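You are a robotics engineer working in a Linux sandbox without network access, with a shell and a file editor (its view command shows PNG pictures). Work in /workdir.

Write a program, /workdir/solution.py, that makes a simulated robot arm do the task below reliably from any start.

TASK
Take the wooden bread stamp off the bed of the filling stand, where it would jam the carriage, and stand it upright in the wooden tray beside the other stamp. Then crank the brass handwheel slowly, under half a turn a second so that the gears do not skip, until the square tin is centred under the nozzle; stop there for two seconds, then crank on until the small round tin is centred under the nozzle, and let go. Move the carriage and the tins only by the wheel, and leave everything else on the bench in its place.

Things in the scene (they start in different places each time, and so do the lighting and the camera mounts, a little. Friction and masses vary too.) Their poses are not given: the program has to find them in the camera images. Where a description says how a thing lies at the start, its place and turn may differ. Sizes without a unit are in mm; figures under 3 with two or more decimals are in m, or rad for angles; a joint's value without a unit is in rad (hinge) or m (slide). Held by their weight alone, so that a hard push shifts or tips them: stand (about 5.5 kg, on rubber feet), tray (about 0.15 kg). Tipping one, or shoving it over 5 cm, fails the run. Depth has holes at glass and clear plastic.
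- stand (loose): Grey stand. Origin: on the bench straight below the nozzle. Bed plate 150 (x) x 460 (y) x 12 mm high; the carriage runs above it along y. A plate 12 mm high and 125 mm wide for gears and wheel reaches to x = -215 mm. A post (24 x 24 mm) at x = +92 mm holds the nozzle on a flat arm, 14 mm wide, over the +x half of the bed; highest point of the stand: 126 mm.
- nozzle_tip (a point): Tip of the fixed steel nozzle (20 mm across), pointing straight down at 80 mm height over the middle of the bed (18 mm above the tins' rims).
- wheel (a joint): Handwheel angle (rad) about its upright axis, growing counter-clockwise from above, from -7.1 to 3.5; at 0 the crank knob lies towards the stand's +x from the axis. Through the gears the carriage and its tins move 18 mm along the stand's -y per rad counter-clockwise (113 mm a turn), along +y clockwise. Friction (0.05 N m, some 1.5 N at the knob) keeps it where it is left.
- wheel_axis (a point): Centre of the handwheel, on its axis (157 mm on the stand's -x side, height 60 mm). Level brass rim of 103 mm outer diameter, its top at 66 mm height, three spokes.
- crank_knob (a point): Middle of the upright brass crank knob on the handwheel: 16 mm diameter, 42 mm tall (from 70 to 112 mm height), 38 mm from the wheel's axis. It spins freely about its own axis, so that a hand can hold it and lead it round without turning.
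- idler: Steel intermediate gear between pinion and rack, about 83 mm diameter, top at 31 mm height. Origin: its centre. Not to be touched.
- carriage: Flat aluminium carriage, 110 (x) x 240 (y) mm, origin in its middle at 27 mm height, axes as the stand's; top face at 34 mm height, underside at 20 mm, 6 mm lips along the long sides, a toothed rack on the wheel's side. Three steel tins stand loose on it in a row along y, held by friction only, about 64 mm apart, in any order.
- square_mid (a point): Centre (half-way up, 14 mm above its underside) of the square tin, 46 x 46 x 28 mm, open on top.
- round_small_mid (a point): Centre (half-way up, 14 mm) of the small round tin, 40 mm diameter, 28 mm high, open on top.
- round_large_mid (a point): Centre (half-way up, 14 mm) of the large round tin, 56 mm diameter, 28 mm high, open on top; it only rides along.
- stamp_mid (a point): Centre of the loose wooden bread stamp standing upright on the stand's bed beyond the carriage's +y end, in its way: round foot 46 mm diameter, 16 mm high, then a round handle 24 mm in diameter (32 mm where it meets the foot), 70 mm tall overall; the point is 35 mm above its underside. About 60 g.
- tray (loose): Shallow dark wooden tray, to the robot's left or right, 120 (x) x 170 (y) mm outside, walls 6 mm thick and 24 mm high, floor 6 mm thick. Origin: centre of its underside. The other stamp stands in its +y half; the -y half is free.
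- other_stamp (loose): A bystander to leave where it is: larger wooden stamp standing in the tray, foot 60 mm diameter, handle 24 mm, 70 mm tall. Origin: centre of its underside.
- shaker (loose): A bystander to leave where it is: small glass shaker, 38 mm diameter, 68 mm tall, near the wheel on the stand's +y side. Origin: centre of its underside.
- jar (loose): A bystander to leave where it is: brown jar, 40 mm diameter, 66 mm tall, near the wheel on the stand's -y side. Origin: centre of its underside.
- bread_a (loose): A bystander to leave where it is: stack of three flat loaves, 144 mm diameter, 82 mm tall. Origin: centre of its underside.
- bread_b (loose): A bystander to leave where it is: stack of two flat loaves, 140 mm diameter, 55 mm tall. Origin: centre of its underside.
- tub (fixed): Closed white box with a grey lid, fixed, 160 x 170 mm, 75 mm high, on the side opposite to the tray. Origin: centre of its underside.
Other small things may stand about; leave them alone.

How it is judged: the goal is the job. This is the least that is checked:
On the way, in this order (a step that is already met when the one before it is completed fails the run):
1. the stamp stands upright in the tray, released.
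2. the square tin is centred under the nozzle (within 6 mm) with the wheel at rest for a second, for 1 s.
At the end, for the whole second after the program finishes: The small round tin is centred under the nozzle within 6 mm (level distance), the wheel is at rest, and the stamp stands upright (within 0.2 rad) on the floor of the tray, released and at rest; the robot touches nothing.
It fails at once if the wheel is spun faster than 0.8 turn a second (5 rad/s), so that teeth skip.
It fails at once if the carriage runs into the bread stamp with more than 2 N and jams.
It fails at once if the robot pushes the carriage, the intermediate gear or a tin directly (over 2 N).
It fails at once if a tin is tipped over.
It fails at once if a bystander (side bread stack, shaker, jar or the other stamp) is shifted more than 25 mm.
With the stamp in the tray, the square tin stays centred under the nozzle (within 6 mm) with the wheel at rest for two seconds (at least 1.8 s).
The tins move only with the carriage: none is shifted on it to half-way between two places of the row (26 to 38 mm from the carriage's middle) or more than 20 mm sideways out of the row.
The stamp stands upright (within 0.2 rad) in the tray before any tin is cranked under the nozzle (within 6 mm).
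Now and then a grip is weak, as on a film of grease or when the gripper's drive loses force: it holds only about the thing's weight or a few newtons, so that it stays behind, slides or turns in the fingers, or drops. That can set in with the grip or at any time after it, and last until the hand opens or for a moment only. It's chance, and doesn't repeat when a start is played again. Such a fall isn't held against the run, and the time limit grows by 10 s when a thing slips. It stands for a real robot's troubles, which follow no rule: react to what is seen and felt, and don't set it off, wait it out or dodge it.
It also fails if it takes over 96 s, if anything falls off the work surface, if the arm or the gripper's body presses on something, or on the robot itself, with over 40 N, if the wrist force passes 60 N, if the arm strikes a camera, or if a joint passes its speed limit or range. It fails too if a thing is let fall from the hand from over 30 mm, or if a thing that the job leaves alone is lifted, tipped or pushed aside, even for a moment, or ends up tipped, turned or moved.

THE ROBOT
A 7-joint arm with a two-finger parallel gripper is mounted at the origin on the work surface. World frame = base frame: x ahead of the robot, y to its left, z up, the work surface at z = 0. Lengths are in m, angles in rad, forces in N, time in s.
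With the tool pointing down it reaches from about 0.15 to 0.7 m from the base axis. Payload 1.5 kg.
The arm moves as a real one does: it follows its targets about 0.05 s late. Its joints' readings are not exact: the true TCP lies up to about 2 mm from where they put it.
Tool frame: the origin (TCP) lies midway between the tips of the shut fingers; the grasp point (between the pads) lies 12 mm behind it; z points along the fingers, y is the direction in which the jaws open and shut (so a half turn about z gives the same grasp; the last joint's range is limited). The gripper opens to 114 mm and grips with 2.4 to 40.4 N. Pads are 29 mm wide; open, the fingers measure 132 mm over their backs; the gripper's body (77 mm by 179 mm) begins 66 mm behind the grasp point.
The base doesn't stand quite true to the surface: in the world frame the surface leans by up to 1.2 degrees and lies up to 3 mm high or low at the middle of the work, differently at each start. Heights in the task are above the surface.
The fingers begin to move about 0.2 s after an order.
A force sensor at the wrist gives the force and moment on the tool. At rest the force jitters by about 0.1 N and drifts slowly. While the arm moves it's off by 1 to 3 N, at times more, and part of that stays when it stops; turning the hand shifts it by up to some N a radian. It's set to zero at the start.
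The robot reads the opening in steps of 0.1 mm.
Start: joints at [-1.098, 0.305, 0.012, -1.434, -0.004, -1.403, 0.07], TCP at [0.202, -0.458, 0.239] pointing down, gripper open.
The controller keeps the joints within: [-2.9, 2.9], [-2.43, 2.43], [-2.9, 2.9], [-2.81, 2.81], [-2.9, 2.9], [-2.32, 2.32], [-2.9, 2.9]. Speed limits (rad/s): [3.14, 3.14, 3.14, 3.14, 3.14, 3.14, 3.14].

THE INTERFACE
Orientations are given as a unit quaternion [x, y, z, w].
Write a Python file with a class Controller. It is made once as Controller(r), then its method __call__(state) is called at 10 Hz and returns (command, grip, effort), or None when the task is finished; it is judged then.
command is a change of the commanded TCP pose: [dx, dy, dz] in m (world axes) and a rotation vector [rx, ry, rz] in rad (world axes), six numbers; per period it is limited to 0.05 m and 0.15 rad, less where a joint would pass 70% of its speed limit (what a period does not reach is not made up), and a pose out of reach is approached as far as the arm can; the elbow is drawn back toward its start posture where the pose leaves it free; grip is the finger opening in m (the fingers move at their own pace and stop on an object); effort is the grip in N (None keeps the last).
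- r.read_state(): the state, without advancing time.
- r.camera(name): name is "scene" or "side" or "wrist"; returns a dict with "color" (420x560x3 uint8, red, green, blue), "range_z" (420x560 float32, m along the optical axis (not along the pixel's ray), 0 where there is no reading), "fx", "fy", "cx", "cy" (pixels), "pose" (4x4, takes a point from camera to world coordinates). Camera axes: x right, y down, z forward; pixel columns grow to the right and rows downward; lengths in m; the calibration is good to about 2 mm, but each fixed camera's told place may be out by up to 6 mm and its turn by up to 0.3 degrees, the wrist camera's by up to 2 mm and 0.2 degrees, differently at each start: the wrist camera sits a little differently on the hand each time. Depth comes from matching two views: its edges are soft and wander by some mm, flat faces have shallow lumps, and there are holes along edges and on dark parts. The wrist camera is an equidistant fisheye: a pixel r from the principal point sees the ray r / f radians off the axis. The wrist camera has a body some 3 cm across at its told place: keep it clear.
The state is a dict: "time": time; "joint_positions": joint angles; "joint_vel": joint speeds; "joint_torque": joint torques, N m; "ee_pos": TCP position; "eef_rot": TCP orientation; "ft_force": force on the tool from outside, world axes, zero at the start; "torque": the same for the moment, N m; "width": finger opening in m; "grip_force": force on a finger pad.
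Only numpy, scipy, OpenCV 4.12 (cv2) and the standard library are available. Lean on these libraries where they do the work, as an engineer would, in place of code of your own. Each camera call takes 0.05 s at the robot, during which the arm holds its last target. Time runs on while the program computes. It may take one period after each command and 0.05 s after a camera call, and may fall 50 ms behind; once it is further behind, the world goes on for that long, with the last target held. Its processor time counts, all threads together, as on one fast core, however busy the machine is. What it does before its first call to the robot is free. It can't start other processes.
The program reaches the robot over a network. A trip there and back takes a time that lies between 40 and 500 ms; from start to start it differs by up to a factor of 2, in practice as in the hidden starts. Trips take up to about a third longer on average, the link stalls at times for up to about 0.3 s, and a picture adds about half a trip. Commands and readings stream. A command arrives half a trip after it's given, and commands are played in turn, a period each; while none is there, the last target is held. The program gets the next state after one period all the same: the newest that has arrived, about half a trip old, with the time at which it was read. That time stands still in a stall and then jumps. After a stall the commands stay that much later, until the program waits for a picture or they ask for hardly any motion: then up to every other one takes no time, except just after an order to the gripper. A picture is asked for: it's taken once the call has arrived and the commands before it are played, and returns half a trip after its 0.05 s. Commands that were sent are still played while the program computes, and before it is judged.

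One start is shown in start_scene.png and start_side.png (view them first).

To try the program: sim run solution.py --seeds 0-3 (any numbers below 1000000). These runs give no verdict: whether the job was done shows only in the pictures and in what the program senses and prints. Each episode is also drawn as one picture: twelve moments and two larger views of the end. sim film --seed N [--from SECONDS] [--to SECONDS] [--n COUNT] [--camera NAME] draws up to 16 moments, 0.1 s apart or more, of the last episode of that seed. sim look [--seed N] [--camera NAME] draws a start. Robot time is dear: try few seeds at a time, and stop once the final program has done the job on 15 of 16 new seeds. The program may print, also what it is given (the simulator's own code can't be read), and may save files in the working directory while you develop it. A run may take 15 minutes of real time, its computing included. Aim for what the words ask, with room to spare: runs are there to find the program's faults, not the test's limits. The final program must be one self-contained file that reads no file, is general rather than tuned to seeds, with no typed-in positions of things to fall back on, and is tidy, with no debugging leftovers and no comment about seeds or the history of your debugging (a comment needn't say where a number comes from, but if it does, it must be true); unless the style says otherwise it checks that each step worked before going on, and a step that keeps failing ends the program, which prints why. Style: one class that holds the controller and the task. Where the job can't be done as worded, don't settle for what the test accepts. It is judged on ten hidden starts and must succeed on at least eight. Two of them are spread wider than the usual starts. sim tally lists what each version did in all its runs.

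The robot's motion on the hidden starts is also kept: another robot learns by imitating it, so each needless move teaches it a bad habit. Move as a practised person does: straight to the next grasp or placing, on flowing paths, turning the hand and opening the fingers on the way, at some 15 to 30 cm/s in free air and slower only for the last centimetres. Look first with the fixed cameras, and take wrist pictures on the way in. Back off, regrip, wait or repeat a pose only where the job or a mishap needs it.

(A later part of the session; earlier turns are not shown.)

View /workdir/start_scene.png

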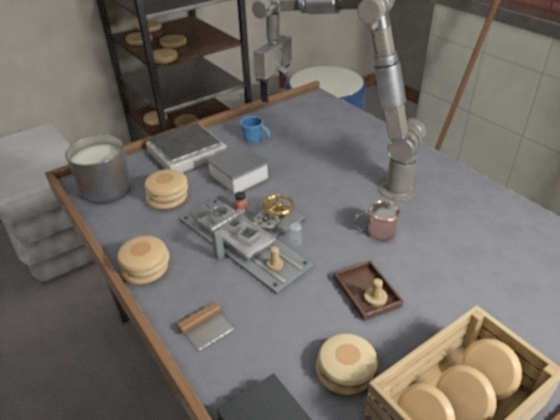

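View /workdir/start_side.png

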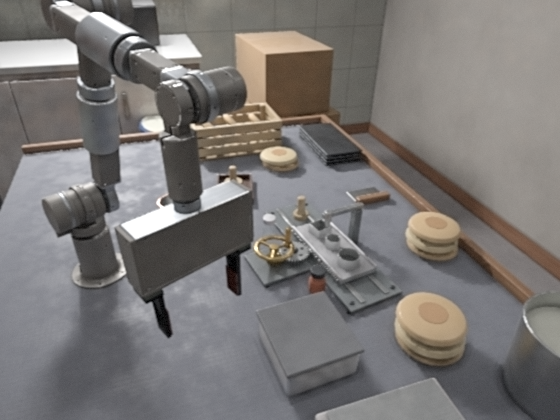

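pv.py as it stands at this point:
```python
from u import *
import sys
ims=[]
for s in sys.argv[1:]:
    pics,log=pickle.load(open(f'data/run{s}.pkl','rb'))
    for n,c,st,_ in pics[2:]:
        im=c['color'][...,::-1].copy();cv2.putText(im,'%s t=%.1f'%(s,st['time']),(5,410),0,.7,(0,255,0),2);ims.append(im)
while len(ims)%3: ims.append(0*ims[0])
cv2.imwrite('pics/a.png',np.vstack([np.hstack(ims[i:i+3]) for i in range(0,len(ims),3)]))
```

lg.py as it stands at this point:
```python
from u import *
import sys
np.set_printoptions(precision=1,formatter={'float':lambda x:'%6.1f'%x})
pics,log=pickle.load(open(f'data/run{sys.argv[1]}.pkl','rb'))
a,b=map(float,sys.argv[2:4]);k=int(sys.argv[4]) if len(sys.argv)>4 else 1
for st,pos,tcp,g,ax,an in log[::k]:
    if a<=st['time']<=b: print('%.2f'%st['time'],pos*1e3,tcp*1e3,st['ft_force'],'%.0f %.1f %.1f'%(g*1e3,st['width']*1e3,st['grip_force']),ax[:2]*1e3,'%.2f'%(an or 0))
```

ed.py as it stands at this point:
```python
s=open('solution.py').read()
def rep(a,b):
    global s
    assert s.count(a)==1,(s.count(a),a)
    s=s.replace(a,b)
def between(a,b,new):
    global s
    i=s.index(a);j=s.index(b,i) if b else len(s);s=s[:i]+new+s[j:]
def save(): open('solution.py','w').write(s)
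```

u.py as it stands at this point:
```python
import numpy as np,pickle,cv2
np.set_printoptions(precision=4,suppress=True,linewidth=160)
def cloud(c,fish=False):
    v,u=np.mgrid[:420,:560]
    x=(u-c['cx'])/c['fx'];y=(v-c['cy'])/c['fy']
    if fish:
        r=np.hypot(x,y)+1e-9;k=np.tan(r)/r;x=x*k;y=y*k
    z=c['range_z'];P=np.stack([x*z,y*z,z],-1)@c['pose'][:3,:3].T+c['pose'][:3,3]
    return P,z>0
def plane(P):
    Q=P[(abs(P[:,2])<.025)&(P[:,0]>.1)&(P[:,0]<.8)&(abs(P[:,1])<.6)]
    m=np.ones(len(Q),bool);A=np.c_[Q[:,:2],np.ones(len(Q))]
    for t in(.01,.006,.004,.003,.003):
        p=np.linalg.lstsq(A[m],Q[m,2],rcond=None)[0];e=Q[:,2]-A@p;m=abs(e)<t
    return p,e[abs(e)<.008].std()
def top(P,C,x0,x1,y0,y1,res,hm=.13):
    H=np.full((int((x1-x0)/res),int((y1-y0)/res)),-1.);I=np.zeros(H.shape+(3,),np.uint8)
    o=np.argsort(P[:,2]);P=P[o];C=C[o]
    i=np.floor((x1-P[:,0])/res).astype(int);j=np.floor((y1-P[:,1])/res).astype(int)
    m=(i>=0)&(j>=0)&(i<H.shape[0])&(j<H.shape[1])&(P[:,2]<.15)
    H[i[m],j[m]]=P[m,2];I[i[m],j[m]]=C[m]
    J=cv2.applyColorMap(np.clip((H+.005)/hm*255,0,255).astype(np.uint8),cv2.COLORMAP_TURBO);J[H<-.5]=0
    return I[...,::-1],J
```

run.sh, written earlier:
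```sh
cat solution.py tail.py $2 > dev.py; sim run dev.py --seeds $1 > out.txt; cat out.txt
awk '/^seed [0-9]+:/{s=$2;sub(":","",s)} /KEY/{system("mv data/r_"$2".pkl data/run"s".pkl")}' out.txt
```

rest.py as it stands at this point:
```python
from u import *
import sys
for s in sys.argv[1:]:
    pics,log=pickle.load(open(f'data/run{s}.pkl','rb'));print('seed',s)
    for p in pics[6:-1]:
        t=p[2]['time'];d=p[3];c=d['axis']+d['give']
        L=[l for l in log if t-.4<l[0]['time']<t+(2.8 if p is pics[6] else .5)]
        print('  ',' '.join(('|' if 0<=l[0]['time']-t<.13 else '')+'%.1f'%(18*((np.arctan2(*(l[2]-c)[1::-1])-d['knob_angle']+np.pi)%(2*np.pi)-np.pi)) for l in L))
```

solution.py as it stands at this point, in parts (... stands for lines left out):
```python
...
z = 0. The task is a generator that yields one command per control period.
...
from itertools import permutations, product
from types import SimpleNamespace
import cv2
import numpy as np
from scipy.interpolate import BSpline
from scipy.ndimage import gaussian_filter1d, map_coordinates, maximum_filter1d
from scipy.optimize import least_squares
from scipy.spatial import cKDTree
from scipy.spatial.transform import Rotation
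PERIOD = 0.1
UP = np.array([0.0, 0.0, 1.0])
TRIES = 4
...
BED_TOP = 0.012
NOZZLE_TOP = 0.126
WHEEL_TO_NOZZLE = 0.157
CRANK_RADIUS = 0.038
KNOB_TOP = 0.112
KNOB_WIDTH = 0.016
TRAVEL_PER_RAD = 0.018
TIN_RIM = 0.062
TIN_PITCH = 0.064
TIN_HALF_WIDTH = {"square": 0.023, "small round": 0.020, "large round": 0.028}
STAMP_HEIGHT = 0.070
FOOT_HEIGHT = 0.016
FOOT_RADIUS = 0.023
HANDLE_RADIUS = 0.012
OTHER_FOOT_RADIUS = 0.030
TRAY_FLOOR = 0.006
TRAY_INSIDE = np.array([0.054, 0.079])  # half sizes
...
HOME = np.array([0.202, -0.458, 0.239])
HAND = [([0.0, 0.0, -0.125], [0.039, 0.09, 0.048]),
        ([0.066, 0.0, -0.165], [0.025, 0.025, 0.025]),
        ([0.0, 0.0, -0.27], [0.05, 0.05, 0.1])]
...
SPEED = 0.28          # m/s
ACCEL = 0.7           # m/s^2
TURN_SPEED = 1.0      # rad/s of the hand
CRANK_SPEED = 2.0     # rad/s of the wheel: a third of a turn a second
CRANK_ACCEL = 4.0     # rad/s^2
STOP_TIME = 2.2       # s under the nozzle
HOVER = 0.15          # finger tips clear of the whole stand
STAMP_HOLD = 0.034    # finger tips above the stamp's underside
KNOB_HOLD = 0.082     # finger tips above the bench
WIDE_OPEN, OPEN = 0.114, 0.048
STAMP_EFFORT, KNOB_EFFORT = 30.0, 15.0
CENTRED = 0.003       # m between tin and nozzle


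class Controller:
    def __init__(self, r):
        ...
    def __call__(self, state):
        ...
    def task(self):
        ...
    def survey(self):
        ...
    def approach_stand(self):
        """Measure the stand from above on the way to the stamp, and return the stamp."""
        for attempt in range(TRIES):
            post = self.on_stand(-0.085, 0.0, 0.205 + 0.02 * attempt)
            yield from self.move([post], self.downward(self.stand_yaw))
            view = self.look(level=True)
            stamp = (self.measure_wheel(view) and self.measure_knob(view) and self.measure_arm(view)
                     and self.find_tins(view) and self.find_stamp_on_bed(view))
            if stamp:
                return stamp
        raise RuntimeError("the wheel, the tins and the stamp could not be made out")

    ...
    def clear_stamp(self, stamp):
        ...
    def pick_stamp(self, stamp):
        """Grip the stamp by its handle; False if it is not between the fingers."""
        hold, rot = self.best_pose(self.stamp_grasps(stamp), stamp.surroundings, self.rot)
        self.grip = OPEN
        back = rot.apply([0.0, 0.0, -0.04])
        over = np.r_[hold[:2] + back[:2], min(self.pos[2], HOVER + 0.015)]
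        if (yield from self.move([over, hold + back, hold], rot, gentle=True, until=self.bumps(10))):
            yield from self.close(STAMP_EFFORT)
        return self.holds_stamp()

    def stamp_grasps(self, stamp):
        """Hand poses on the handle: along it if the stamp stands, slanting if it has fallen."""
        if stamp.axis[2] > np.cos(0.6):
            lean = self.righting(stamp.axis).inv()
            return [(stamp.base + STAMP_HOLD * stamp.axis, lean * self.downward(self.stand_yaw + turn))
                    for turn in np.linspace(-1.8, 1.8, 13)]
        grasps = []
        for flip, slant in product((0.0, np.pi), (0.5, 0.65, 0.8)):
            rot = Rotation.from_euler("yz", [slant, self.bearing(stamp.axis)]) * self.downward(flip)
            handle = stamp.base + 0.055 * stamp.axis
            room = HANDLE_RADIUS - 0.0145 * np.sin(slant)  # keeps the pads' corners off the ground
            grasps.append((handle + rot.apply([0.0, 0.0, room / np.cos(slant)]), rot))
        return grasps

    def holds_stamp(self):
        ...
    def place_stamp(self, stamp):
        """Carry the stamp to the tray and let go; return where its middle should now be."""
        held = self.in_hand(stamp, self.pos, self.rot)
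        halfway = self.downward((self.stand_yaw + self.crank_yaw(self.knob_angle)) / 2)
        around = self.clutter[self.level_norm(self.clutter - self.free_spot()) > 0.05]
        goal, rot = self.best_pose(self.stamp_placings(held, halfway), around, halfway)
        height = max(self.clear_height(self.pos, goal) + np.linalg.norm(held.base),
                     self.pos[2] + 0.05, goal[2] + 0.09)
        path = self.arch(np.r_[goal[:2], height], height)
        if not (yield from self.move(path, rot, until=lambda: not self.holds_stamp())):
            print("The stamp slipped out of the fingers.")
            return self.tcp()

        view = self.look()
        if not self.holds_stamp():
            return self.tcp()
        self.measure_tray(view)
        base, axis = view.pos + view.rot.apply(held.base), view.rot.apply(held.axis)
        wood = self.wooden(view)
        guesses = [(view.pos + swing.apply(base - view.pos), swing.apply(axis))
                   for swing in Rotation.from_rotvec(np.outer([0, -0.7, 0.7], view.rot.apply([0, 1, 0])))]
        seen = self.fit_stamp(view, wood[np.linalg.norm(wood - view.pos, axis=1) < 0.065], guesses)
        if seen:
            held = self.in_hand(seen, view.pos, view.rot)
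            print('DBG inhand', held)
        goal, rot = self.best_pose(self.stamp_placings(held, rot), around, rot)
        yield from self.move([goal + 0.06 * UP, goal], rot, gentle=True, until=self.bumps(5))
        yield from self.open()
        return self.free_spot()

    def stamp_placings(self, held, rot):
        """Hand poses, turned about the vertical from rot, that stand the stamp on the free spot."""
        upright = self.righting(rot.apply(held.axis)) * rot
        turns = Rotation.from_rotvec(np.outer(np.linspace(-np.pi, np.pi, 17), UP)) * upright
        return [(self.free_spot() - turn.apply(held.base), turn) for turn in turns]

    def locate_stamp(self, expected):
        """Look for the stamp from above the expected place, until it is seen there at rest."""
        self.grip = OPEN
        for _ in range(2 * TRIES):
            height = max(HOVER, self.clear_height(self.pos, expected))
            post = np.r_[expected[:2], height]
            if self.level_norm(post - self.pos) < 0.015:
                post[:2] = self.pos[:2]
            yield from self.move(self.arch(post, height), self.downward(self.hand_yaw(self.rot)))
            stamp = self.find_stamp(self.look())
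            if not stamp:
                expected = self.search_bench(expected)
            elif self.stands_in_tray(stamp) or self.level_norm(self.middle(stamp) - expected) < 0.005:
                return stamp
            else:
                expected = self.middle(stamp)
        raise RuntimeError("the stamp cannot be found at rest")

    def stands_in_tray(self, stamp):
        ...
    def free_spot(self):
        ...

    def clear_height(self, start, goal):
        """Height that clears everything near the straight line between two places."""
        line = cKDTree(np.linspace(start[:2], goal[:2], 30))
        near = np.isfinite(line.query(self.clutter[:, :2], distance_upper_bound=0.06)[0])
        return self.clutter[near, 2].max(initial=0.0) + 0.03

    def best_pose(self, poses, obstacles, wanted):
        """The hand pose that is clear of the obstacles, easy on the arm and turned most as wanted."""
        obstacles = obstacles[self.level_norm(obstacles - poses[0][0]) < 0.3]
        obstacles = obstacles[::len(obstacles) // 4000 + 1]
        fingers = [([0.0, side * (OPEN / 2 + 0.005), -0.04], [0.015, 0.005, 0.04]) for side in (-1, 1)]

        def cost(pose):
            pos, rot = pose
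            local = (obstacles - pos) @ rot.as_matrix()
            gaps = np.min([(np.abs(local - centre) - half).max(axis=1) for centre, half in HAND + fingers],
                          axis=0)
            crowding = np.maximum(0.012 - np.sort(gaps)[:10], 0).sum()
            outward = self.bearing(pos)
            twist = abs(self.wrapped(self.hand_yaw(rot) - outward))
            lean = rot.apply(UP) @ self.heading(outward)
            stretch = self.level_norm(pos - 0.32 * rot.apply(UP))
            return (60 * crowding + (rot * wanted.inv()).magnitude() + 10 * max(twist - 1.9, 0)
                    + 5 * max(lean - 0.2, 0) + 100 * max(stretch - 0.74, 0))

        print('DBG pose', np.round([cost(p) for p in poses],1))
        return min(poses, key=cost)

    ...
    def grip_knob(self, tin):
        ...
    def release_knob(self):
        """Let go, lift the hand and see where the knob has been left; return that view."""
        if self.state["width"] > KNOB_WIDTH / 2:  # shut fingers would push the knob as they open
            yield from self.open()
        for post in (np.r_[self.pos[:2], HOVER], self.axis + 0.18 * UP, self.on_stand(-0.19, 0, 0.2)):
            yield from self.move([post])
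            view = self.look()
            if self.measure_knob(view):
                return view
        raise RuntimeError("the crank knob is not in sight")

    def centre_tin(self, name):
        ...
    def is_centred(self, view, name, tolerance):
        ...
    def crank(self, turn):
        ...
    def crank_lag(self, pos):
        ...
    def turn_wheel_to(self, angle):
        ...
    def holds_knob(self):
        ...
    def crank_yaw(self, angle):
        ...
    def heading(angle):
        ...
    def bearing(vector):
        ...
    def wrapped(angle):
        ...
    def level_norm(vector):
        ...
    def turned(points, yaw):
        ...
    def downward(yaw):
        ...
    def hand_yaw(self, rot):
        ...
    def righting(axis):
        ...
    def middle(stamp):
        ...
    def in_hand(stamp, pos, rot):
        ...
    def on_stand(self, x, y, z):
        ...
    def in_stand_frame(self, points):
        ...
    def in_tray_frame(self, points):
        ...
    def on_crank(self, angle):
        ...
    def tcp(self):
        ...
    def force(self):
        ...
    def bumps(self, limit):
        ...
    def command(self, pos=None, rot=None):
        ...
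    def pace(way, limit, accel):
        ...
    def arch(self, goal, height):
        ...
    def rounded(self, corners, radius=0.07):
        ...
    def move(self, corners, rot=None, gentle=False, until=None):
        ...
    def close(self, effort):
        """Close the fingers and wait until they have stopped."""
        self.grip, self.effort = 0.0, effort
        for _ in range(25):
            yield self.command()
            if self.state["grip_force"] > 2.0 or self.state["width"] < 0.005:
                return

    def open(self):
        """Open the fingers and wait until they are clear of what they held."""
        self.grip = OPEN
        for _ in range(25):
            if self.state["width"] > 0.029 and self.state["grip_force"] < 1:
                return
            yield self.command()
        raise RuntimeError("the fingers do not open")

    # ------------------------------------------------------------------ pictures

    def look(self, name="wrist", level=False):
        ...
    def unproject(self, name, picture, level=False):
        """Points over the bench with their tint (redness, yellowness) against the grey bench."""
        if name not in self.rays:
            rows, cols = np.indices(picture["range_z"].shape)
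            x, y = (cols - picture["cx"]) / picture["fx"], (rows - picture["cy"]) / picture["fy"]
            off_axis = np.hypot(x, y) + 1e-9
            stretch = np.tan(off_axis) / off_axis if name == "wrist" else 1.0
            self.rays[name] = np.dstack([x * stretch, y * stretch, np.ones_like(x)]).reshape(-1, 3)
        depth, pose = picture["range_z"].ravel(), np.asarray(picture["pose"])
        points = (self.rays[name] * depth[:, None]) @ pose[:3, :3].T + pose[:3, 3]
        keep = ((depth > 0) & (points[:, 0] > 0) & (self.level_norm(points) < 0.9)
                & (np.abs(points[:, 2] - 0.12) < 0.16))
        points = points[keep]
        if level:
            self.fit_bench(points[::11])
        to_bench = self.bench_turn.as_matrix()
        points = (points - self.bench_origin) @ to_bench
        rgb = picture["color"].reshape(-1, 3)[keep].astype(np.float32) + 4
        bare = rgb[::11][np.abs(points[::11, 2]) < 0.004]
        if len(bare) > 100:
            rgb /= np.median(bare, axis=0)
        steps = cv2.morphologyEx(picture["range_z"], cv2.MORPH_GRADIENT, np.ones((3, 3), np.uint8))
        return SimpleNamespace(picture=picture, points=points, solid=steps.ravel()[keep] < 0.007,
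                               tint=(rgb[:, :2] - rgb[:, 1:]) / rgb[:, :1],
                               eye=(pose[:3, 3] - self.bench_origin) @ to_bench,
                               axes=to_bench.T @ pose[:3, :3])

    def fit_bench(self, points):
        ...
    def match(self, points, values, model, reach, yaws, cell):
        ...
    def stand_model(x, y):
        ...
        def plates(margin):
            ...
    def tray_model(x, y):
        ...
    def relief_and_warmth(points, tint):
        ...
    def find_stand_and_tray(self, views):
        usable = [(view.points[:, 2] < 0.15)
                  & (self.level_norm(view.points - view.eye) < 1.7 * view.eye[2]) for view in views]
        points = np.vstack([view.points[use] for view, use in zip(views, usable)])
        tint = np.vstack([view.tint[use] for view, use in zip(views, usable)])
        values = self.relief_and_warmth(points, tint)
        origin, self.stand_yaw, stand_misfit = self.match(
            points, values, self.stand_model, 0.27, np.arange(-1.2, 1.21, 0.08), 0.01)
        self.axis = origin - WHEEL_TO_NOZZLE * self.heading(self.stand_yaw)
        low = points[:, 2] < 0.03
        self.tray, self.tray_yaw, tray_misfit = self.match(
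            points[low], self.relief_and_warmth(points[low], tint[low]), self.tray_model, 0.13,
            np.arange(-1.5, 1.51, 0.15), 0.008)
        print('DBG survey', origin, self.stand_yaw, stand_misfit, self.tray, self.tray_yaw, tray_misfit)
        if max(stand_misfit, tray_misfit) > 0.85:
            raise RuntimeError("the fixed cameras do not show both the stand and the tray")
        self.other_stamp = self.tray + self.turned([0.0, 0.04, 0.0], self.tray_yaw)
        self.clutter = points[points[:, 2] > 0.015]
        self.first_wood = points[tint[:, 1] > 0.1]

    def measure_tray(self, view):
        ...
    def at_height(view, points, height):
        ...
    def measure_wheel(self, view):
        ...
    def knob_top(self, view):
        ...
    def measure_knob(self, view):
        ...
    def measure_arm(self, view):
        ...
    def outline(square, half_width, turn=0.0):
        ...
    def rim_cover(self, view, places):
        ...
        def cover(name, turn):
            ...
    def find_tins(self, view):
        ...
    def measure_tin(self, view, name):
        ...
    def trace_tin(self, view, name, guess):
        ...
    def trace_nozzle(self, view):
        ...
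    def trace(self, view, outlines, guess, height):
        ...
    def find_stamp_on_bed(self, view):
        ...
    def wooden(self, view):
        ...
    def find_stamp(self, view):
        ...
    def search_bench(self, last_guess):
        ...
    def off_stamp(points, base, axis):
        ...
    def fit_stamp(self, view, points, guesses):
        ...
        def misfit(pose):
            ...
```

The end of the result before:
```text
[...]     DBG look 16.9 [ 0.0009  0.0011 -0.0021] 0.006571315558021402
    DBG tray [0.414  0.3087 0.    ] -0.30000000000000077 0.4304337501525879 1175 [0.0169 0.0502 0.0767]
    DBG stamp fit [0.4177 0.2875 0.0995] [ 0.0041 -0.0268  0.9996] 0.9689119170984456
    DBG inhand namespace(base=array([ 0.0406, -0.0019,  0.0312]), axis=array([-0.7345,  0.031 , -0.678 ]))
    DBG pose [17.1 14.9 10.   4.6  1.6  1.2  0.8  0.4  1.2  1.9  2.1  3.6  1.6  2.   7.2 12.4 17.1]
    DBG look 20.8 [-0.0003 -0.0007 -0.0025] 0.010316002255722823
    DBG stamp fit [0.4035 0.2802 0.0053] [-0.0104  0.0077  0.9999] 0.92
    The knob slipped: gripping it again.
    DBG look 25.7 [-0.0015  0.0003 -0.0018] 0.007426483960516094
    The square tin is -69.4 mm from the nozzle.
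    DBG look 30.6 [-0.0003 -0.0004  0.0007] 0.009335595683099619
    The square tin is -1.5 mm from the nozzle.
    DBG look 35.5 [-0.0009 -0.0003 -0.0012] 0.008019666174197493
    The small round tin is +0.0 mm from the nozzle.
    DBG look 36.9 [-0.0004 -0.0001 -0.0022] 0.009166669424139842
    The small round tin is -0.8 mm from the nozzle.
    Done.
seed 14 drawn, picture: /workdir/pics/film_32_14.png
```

```bash
cd /workdir; sed -i 's/pics\[2:\]/pics[4:10]/' pv.py; python3 pv.py 10 14; python3 lg.py 10 11.5 13.8;  python3 lg.py 14 9.5 20 4; python3 lg.py 11 7 16 4
```

View /workdir/pics/a.png

```text
11.60 [ 365.8  377.8   76.2] [ 368.0  374.1  107.7] [   0.5   -2.6    0.6] 48 48.0 0.0 [ 463.7   54.8] 0.01
11.70 [ 365.9  377.7   69.6] [ 364.4  379.8  100.3] [  -2.1    0.3   -0.5] 48 48.0 0.0 [ 463.7   54.8] 0.01
11.80 [ 366.2  377.5   63.0] [ 365.5  379.8   93.8] [   0.3   -0.1    0.0] 48 48.0 0.0 [ 463.7   54.8] 0.01
11.90 [ 366.6  377.1   56.4] [ 365.2  380.1   86.9] [  -0.4   -0.8   -0.2] 48 48.0 0.0 [ 463.7   54.8] 0.01
12.00 [ 367.4  376.4   49.8] [ 364.7  379.9   79.5] [   0.1   -1.0   -0.6] 48 48.0 0.0 [ 463.7   54.8] 0.01
12.10 [ 368.8  375.3   43.4] [ 363.9  378.5   71.6] [   0.2   -0.4   -0.4] 48 48.0 0.0 [ 463.7   54.8] 0.01
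12.20 [ 370.8  373.5   37.4] [ 363.9  378.4   64.7] [   0.9   -1.2    0.5] 48 48.0 0.0 [ 463.7   54.8] 0.01
12.28 [ 373.2  371.5   31.6] [ 364.1  378.3   59.1] [   0.2   -1.0   -0.4] 48 48.0 0.0 [ 463.7   54.8] 0.01
12.40 [ 375.6  369.4   25.7] [ 364.7  377.9   51.3] [  -0.6   -0.3    0.5] 48 48.0 0.0 [ 463.7   54.8] 0.01
12.49 [ 377.9  367.4   20.2] [ 365.5  377.0   45.4] [  -0.7   -0.5   -0.0] 48 48.0 0.0 [ 463.7   54.8] 0.01
12.60 [ 379.6  366.0   16.2] [ 367.5  375.4   39.0] [  -0.4   -0.1   -0.1] 48 48.0 0.0 [ 463.7   54.8] 0.01
12.70 [ 380.3  365.4   14.5] [ 370.7  375.8   34.2] [   0.4   -0.0   -0.2] 48 48.0 0.0 [ 463.7   54.8] 0.01
12.80 [ 380.3  365.4   14.5] [ 374.1  373.1   29.0] [   0.9    0.0   -0.0] 0 48.0 0.0 [ 463.7   54.8] 0.01
12.90 [ 380.3  365.4   17.8] [ 377.3  369.5   24.6] [  -0.7    1.5    7.1] 48 48.0 3.3 [ 463.7   54.8] 0.01
12.96 [ 380.3  365.4   26.8] [ 379.7  367.0   24.2] [  -2.6    1.0   14.1] 48 48.0 6.5 [ 463.7   54.8] 0.01
13.08 [ 380.3  365.4   39.6] [ 384.0  364.7   23.9] [  -4.6    1.4   19.8] 48 48.0 9.5 [ 463.7   54.8] 0.01
13.20 [ 380.3  365.4   52.6] [ 385.0  364.2   23.9] [  -5.2    1.1   21.3] 48 48.0 10.1 [ 463.7   54.8] 0.01
13.29 [ 380.3  365.4   65.5] [ 385.0  364.2   23.9] [  -4.2    0.9   19.7] 48 48.0 9.3 [ 463.7   54.8] 0.01
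13.40 [ 380.3  365.4   78.4] [ 382.3  361.9   24.2] [  -1.0   -1.5    3.5] 48 41.0 1.5 [ 463.7   54.8] 0.01
13.48 [ 380.3  365.4   91.3] [ 381.6  362.4   27.8] [   0.4    0.2   -1.1] 48 45.7 0.0 [ 463.7   54.8] 0.01
13.60 [ 380.3  365.4  104.3] [ 377.7  364.6   41.8] [  -1.8    0.1   -0.5] 48 47.8 0.0 [ 463.7   54.8] 0.01
13.70 [ 380.4  365.4  117.2] [ 377.6  365.0   55.1] [  -0.6    0.4   -0.4] 48 47.9 0.0 [ 463.7   54.8] 0.01
13.80 [ 380.7  365.1  130.1] [ 378.0  364.6   68.3] [  -0.5   -0.6   -1.1] 48 48.0 0.0 [ 463.7   54.8] 0.01
9.68 [ 478.5  309.6  149.7] [ 494.0  295.4  149.5] [   0.8   -0.1    0.1] 48 48.0 0.0 [ 470.3  -21.1] 0.43
10.09 [ 471.3  316.5  131.1] [ 475.3  313.6  146.7] [   0.5    0.1    0.3] 48 48.0 0.0 [ 470.3  -21.1] 0.43
10.48 [ 471.0  316.8  108.1] [ 469.0  316.6  126.1] [  -0.1   -0.1   -0.3] 48 48.0 0.0 [ 470.3  -21.1] 0.43
10.88 [ 471.2  316.7   85.1] [ 469.1  317.4  107.0] [   0.5    0.7   -0.1] 48 48.0 0.0 [ 470.3  -21.1] 0.43
11.28 [ 473.6  314.9   62.4] [ 468.9  318.3   84.0] [   0.2    0.0    0.3] 48 48.0 0.0 [ 470.3  -21.1] 0.43
11.69 [ 481.8  308.8   41.8] [ 469.8  317.8   58.1] [  -0.1    0.4    0.1] 48 48.0 0.0 [ 470.3  -21.1] 0.43
12.07 [ 486.5  305.4   31.2] [ 485.3  306.8   40.5] [  -0.2   -1.2    0.5] 0 48.0 0.0 [ 470.3  -21.1] 0.43
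12.48 [ 486.5  305.4   31.2] [ 486.4  305.8   30.1] [  -0.0    0.0    0.1] 0 47.5 0.2 [ 470.3  -21.1] 0.43
12.89 [ 486.5  305.4   38.1] [ 486.4  305.7   29.9] [   1.4    1.1    1.8] 0 23.3 30.3 [ 470.3  -21.1] 0.43
13.28 [ 486.5  305.4   58.3] [ 483.6  303.0   38.9] [  -0.4   -0.3   -0.6] 0 23.2 29.9 [ 470.3  -21.1] 0.43
13.68 [ 486.5  305.4   78.6] [ 485.6  305.5   61.3] [   0.1   -0.1   -0.7] 0 23.2 29.9 [ 470.3  -21.1] 0.43
14.08 [ 486.5  305.4   98.8] [ 484.7  307.3   81.7] [   0.6    0.5   -1.1] 0 23.2 29.9 [ 470.3  -21.1] 0.43
14.47 [ 486.2  305.3  119.1] [ 486.0  305.7  104.0] [  -1.1   -0.1   -0.1] 0 23.2 29.9 [ 470.3  -21.1] 0.43
14.88 [ 483.0  304.3  139.0] [ 487.3  304.7  127.0] [   0.6   -0.0   -0.8] 0 23.2 29.9 [ 470.3  -21.1] 0.43
15.29 [ 469.1  300.0  151.6] [ 483.1  303.4  146.4] [   0.7    0.8   -0.9] 0 23.2 29.9 [ 470.3  -21.1] 0.43
15.69 [ 449.8  294.0  152.6] [ 467.2  298.5  155.1] [  -0.2    0.3   -0.4] 0 23.2 29.9 [ 470.3  -21.1] 0.43
16.07 [ 430.5  288.0  152.6] [ 449.1  293.3  154.1] [  -0.3   -0.0    0.1] 0 23.2 29.9 [ 470.3  -21.1] 0.43
16.48 [ 413.1  282.6  152.6] [ 429.2  288.4  149.6] [   0.2   -0.1   -0.8] 0 23.2 29.9 [ 470.3  -21.1] 0.43
17.36 [ 402.6  278.9  120.9] [ 409.3  282.2  142.7] [   0.3    0.5   -0.4] 0 23.2 29.9 [ 470.3  -21.1] 0.43
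17.76 [ 400.7  278.3   77.9] [ 399.1  279.8  100.7] [  -0.8    1.5   -0.7] 0 23.2 29.9 [ 470.3  -21.1] 0.43
18.15 [ 400.7  278.3   57.0] [ 401.6  277.1   66.9] [   0.2    0.2   -0.7] 0 23.2 29.9 [ 470.3  -21.1] 0.43
18.55 [ 400.7  278.3   57.0] [ 399.7  279.4   58.8] [  -0.4   -0.2    4.6] 48 23.7 2.0 [ 470.3  -21.1] 0.43
18.95 [ 400.7  278.3   75.4] [ 398.5  277.2   58.9] [   0.2   -0.2   -1.1] 48 47.9 0.0 [ 470.3  -21.1] 0.43
19.36 [ 400.7  278.3   95.8] [ 401.3  278.1   84.0] [  -0.4   -0.9    0.2] 48 48.0 0.0 [ 470.3  -21.1] 0.43
19.76 [ 400.7  278.3  116.3] [ 399.2  281.4  106.0] [   0.0   -0.0   -0.0] 48 48.0 0.0 [ 470.3  -21.1] 0.43
7.17 [ 537.3  231.9  204.1] [ 555.4  226.0  140.1] [  -1.1    0.3    0.3] 0 30.2 0.0 [ 434.6   43.7] -0.53
7.58 [ 471.4  254.3  208.4] [ 528.8  232.1  207.2] [  -0.5    0.4   -0.7] 48 15.3 0.0 [ 434.6   43.7] -0.53
7.98 [ 512.1  238.5  167.0] [ 471.5  254.4  207.5] [  -2.3    0.6    0.0] 48 0.6 0.0 [ 434.6   43.7] -0.53
8.38 [ 531.8  233.3  150.0] [ 528.7  233.1  149.4] [  -0.4   -0.6    0.7] 48 41.7 0.0 [ 434.6   43.7] -0.53
9.23 [ 566.1  247.9  150.0] [ 547.9  240.4  150.2] [   0.2   -0.8    0.4] 48 48.0 0.0 [ 434.6   43.7] -0.53
10.00 [ 565.8  248.5  100.5] [ 566.8  251.3  141.9] [   0.4    0.9   -0.3] 48 48.0 0.0 [ 434.6   43.7] -0.53
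10.40 [ 565.8  248.5   53.0] [ 566.0  249.9   72.9] [   0.3   -0.3    0.3] 48 48.0 0.0 [ 434.6   43.7] -0.53
10.78 [ 565.8  248.5   47.0] [ 565.5  249.1   47.7] [  -0.3   -0.1   -0.3] 0 48.0 0.0 [ 434.6   43.7] -0.53
11.18 [ 565.8  248.5   47.0] [ 565.0  248.8   46.4] [  -0.1    0.1    0.1] 0 31.2 0.0 [ 434.6   43.7] -0.53
11.60 [ 565.8  248.5  102.4] [ 561.9  247.6   50.5] [  -0.2   -0.0   -1.9] 0 23.3 30.0 [ 434.6   43.7] -0.53
12.00 [ 556.5  250.5  196.2] [ 564.4  248.7  143.0] [   0.4    1.1   -0.1] 0 23.3 30.0 [ 434.6   43.7] -0.53
12.40 [ 474.2  268.8  210.3] [ 535.0  254.9  206.9] [   0.6   -0.6    0.1] 0 23.3 30.0 [ 434.6   43.7] -0.53
12.80 [ 369.0  292.2  210.3] [ 430.1  280.8  210.7] [   0.3    0.2   -0.5] 0 23.3 30.0 [ 434.6   43.7] -0.53
13.11 [ 338.7  299.0  206.8] [ 339.1  296.1  210.1] [  -0.8   -0.6    0.5] 0 23.3 30.0 [ 434.6   43.7] -0.53
13.96 [ 341.4  298.5  127.6] [ 338.3  299.8  187.8] [   0.4    0.4   -1.0] 0 23.3 30.0 [ 434.6   43.7] -0.53
14.36 [ 342.4  298.3   53.0] [ 342.3  299.3   87.7] [  -0.8    0.8   -1.4] 0 23.3 30.0 [ 434.6   43.7] -0.53
14.75 [ 342.4  298.3   39.4] [ 342.5  299.0   43.9] [   0.0    0.8   -0.6] 48 23.3 30.0 [ 434.6   43.7] -0.53
15.11 [ 342.4  298.3   39.4] [ 341.6  298.5   39.0] [   0.2    0.0   -0.2] 48 26.4 0.0 [ 434.6   43.7] -0.53
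15.55 [ 342.4  298.3   70.1] [ 341.3  298.1   38.2] [   0.2    0.2   -0.2] 48 47.9 0.0 [ 434.6   43.7] -0.53
15.96 [ 342.4  298.3  162.7] [ 341.4  298.2   87.9] [   1.7    0.0   -0.5] 48 48.0 0.0 [ 434.6   43.7] -0.53
```

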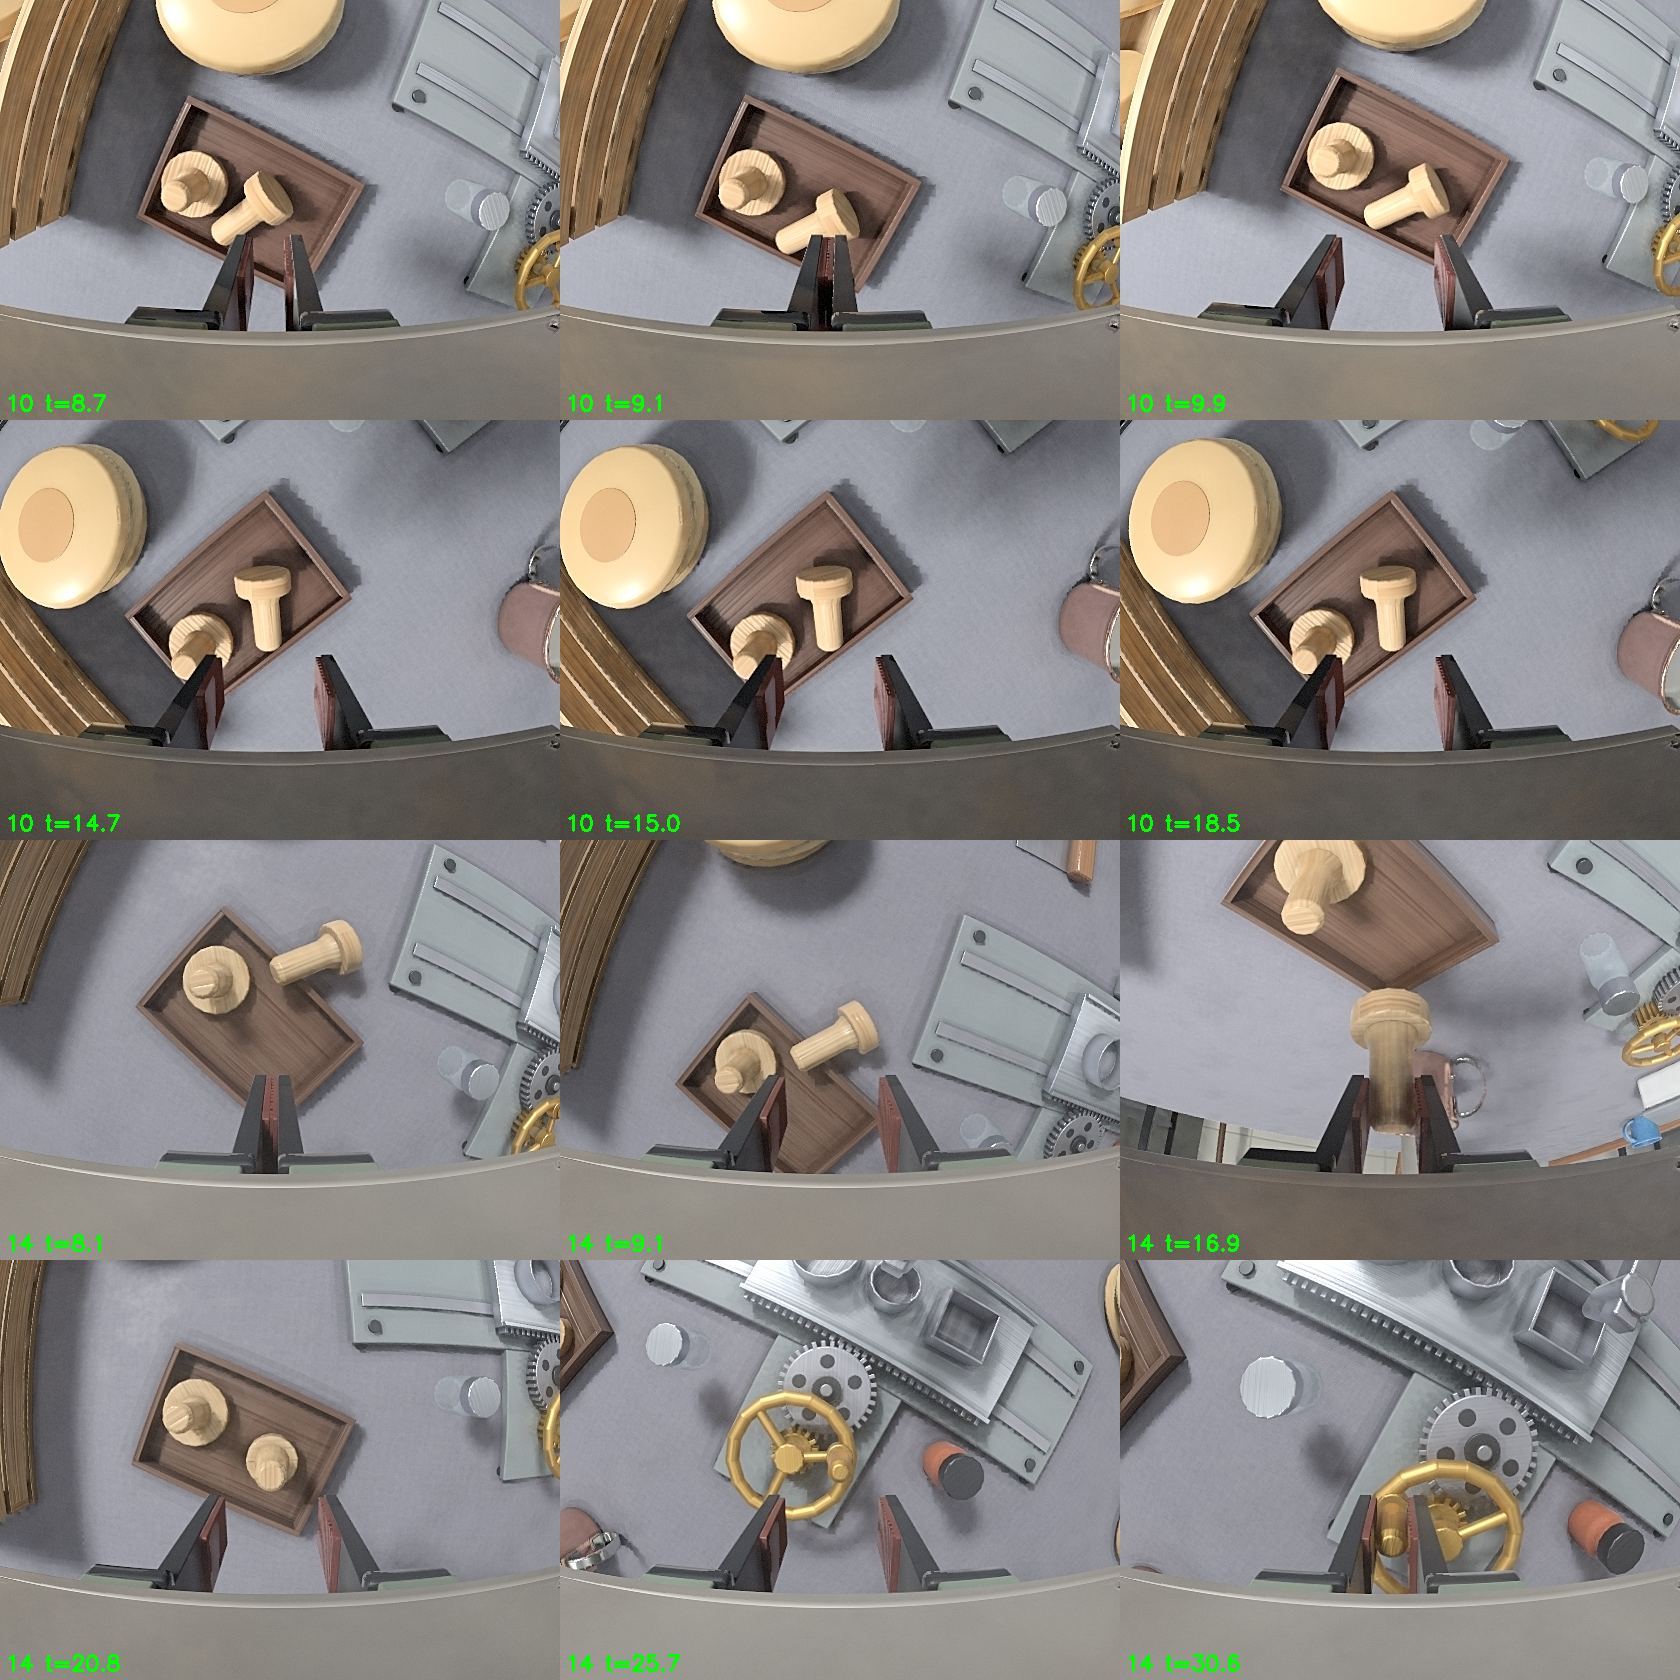

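```bash
cd /workdir; python3 - <<'E'
from ed import *
rep("WIDE_OPEN, OPEN = 0.114, 0.048","WIDE_OPEN, OPEN, NARROW_OPEN = 0.114, 0.048, 0.036")
between("        hold, rot = self.best_pose(self.stamp_grasps","        back =",'''        for self.grip in (OPEN, NARROW_OPEN):
            hold, rot = self.best_pose(self.stamp_grasps(stamp), stamp.surroundings, self.rot)
            room = self.gaps(hold, rot, stamp.surroundings).mean()
            if room > 0.006:
                break
        print('DBG room', room, self.grip, rot.apply(UP))
        if room < -0.003:
            raise RuntimeError("there is no room for the fingers beside the stamp")
'''.replace("for self.grip in (OPEN, NARROW_OPEN):\n","for opening in (OPEN, NARROW_OPEN):\n            self.grip = opening\n"))
rep('''        for flip, slant in product((0.0, np.pi), (0.5, 0.65, 0.8)):''','''        for flip, slant, along in product((0.0, np.pi), (0.3, 0.55), (0.052, 0.044, 0.036)):''')
rep("stamp.base + 0.055 * stamp.axis","stamp.base + along * stamp.axis")
rep("room = HANDLE_RADIUS - 0.0145 * np.sin(slant)  # keeps the pads' corners off the ground","depth = 0.009 - 0.0145 * np.sin(slant)  # keeps the pads' corners off the ground")
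rep("room / np.cos(slant)","depth / np.cos(slant)")
between("        upright = self.righting(rot","    def locate_stamp",'''        upright = self.righting(rot.apply(held.axis)) * rot
        # A hand that would lie nearly flat leaves the stamp leaning: it settles on its wide foot.
        tilt = self.righting(upright.apply(-UP))
        lean = np.clip(tilt.magnitude() - 1.05, 0, 0.4)
        upright = Rotation.from_rotvec(tilt.as_rotvec() * lean / max(tilt.magnitude(), 1.0)) * upright
        spot = self.free_spot() + FOOT_RADIUS * np.sin(lean) * UP
        turns = Rotation.from_rotvec(np.outer(np.linspace(-np.pi, np.pi, 17), UP)) * upright
        return [(spot - turn.apply(held.base), turn) for turn in turns]

''')
between("    def best_pose","            outward =",'''    def gaps(self, pos, rot, obstacles):
        """The ten smallest distances between the open hand at a pose and obstacle points."""
        across = (self.grip or OPEN) / 2 + 0.005
        fingers = [([0.0, side * across, -0.04], [0.015, 0.005, 0.04]) for side in (-1, 1)]
        local = (obstacles - pos) @ rot.as_matrix()
        gaps = [(np.abs(local - centre) - half).max(axis=1) for centre, half in HAND + fingers]
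        return np.sort(np.min(gaps, axis=0))[:10]

    def best_pose(self, poses, obstacles, wanted):
        """The hand pose that is clear of the obstacles, easy on the arm and turned most as wanted."""
        distance = self.level_norm(obstacles - poses[0][0])
        obstacles = np.vstack([obstacles[distance < 0.07], obstacles[(distance >= 0.07) & (distance < 0.3)][::8]])

        def cost(pose):
            pos, rot = pose
            gaps = self.gaps(pos, rot, obstacles)
            crowding = np.sum(np.maximum(0.012 - gaps, 0) + 4 * np.maximum(0.003 - gaps, 0))
''')
rep('''            stamp = self.find_stamp(self.look())
''','''            view = self.look()
            self.measure_tray(view)
            stamp = self.find_stamp(view)
''')
between("        for _ in range(25):\n            yield self.command()\n            if self.state[\"grip_force\"] > 2.0","    def open",'''        for _ in range(25):
            before = self.state
            yield self.command()
            width, squeeze = self.state["width"], self.state["grip_force"]
            still = self.state["time"] > before["time"] and abs(width - before["width"]) < 0.0005
            if width < 0.005 or (width < 0.034 and (squeeze > 0.8 * effort or still)):
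                return

''')
rep("solid=steps.ravel()[keep] < 0.007","solid=steps.ravel()[keep] < 0.025 * depth[keep]")
rep('''        self.clutter = points[points[:, 2] > 0.015]
''','''        solid = np.concatenate([view.solid[use] for view, use in zip(views, usable)])
        self.clutter = points[solid & (points[:, 2] > 0.015)]
''')
rep('''            if stamp:
                return stamp
        raise RuntimeError("the wheel''','''            if stamp:
                self.clutter = np.vstack([self.clutter, stamp.surroundings])
                return stamp
        raise RuntimeError("the wheel''')
rep('''        path = self.arch(np.r_[goal[:2], height], height)
''','''        path = self.arch(np.r_[goal[:2], height], height)
        print('DBG carry', height)
''')
save()
E
cat > v8.py <<'E'
from u import *
from solution import *
import sys,solution
solution.print=lambda *a:None
for s in range(3,16):
    pics,log=pickle.load(open(f'data/run{s}.pkl','rb'));c=Controller(None);c.pos=HOME;c.rot=Rotation.identity()
    c.find_stand_and_tray([c.unproject(p[0],p[1],True) for p in pics[1:3]]);v=c.unproject('wrist',pics[3][1],True)
    c.measure_wheel(v);c.measure_knob(v);c.measure_arm(v);st=c.find_stamp_on_bed(v);c.clutter=np.vstack([c.clutter,st.surroundings])
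    S=st.surroundings
    print(s,c.tray[1]>0,c.clear_height(st.base,c.free_spot()),c.in_stand_frame(st.base),(S[:,2]>.118).sum(),(np.linalg.norm(S-c.knob_top(v),axis=1)<.01).sum())
E
python3 v8.py
f(){ (cat fault.py; echo "DROP=$2;KNOB=$3")>f2.py; bash run.sh $1 f2.py | grep -vE "DBG (trace|nozzle|knob|survey|order|check|look|pose)|KEY|^1 run"; }
f 10 11 12; f 12 21 8;
```

```text
3 True 0.1071367346261137 [-0.0237  0.1694  0.0121] 620 54
4 True 0.11108571572498507 [0.0363 0.1499 0.0119] 540 41
5 True 0.10871891459484102 [-0.0293  0.1919  0.0118] 531 46
6 True 0.11204419574748109 [0.0119 0.1798 0.012 ] 602 47
7 True 0.10883548432461838 [0.0024 0.163  0.0123] 477 46
8 True 0.11100229716843973 [-0.0173  0.1627  0.012 ] 591 43
9 False 0.15718786958491793 [-0.0319  0.1582  0.0117] 533 47
10 True 0.11057743065969795 [0.0106 0.169  0.0123] 547 46
11 True 0.10921274065560602 [-0.0106  0.1616  0.0119] 538 40
12 False 0.14409342847790593 [-0.0176  0.1589  0.0121] 558 59
13 False 0.15568776126196335 [0.0299 0.1395 0.0119] 514 41
14 True 0.11022958820589301 [0.0062 0.1611 0.0122] 593 47
15 False 0.15363215632420946 [0.0126 0.1733 0.0122] 578 52
seed 10: ran (12.07 s, 0.91 s of it while the program computed)
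  peaks (forces smoothed over 0.04 s; joint_speed as a share of its limit): {'wrist_N': 2.74, 'joint_speed': 0.23}
  printed:
    DBG stamp fit [0.6317 0.2234 0.0125] [ 0.0125 -0.0073  0.9999] 0.9256965944272446
    DBG room 0.028380532048271307 0.048 [-0. -0. -1.]
    DBG carry 0.14457743065969797
    DBG tray [0.411  0.3716 0.    ] -0.15000000000000085 0.28807997703552246 624 [-0.004   0.0443  0.075 ]
    DBG stamp fit [0.5928 0.3138 0.0007] [-0.8309  0.0265  0.5558] 0.5642458100558659
    DBG stamp fit [0.5342 0.3114 0.026 ] [ 0.9691  0.1099 -0.2207] 0.9553072625698324
    DBG tray [0.4161 0.3766 0.    ] -0.2000000000000009 0.7830682396888733 1 [-0.004   0.0443  0.075 ]
    DBG stamp fit [ 0.5915  0.3177 -0.0001] [-0.8106 -0.0659  0.5819] 0.6572164948453608
    DBG stamp fit [0.5336 0.3124 0.0263] [ 0.9721  0.0939 -0.215 ] 0.9639175257731959
    The stamp is not standing in the tray: taking it again.
    DBG room -0.0037341363022177472 0.036 [-0.2942 -0.0284 -0.9553]
    Stopped at 10.3 s: there is no room for the fingers beside the stamp
seed 10 drawn, picture: /workdir/pics/film_33_10.png
seed 12: ran (39.36 s, 1.39 s of it while the program computed)
  peaks (forces smoothed over 0.04 s; joint_speed as a share of its limit): {'wrist_N': 12.14, 'joint_speed': 0.68}
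  printed:
    DBG stamp fit [0.667  0.1155 0.0121] [ 0.0057 -0.0025  1.    ] 0.9458689458689459
    DBG room 0.02856194595794666 0.048 [-0. -0. -1.]
    DBG carry 0.17805887789354222
    DBG tray [ 0.3892 -0.2556  0.    ] 0.2499999999999989 0.31908750534057617 165 [0.0135 0.0421 0.0755]
    DBG stamp fit [ 0.3552 -0.2839  0.0093] [0.8256 0.1956 0.5293] 0.5739795918367347
    DBG stamp fit [ 0.413  -0.2667  0.0328] [-0.9286 -0.2988 -0.2198] 0.9438775510204082
    DBG tray [ 0.3883 -0.2565  0.    ] 0.24999999999999883 0.24960565567016602 121 [0.0145 0.0428 0.0755]
    DBG stamp fit [ 0.357  -0.2819  0.0065] [0.7934 0.1722 0.5838] 0.6210526315789474
    DBG stamp fit [ 0.4132 -0.2674  0.0323] [-0.9325 -0.2918 -0.2127] 0.9710526315789474
    The stamp is not standing in the tray: taking it again.
    DBG room 0.007320383281165415 0.048 [ 0.4988  0.1561 -0.8525]
    DBG carry 0.14457232649635712
    DBG tray [ 0.3876 -0.2574  0.    ] 0.24999999999999878 0.5090963840484619 544 [0.0139 0.0387 0.0749]
    DBG stamp fit [ 0.397  -0.2884  0.1018] [-0.1904  0.0687  0.9793] 0.9641025641025641
    DBG inhand namespace(base=array([0.0421, 0.0009, 0.0111]), axis=array([-0.9481, -0.0393, -0.3155]))
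    DBG tray [ 0.3861 -0.2543  0.    ] 0.24999999999999872 0.29170358180999756 581 [0.0087 0.0391 0.0758]
    DBG stamp fit [ 0.3919 -0.2904  0.0059] [-0.0055 -0.0053  1.    ] 0.9510869565217391
    The knob slipped: gripping it again.
    The square tin is -71.5 mm from the nozzle.
    The square tin is -2.5 mm from the nozzle.
    The small round tin is +0.5 mm from the nozzle.
    The small round tin is -0.5 mm from the nozzle.
    Done.
seed 12 drawn, picture: /workdir/pics/film_34_12.png
```

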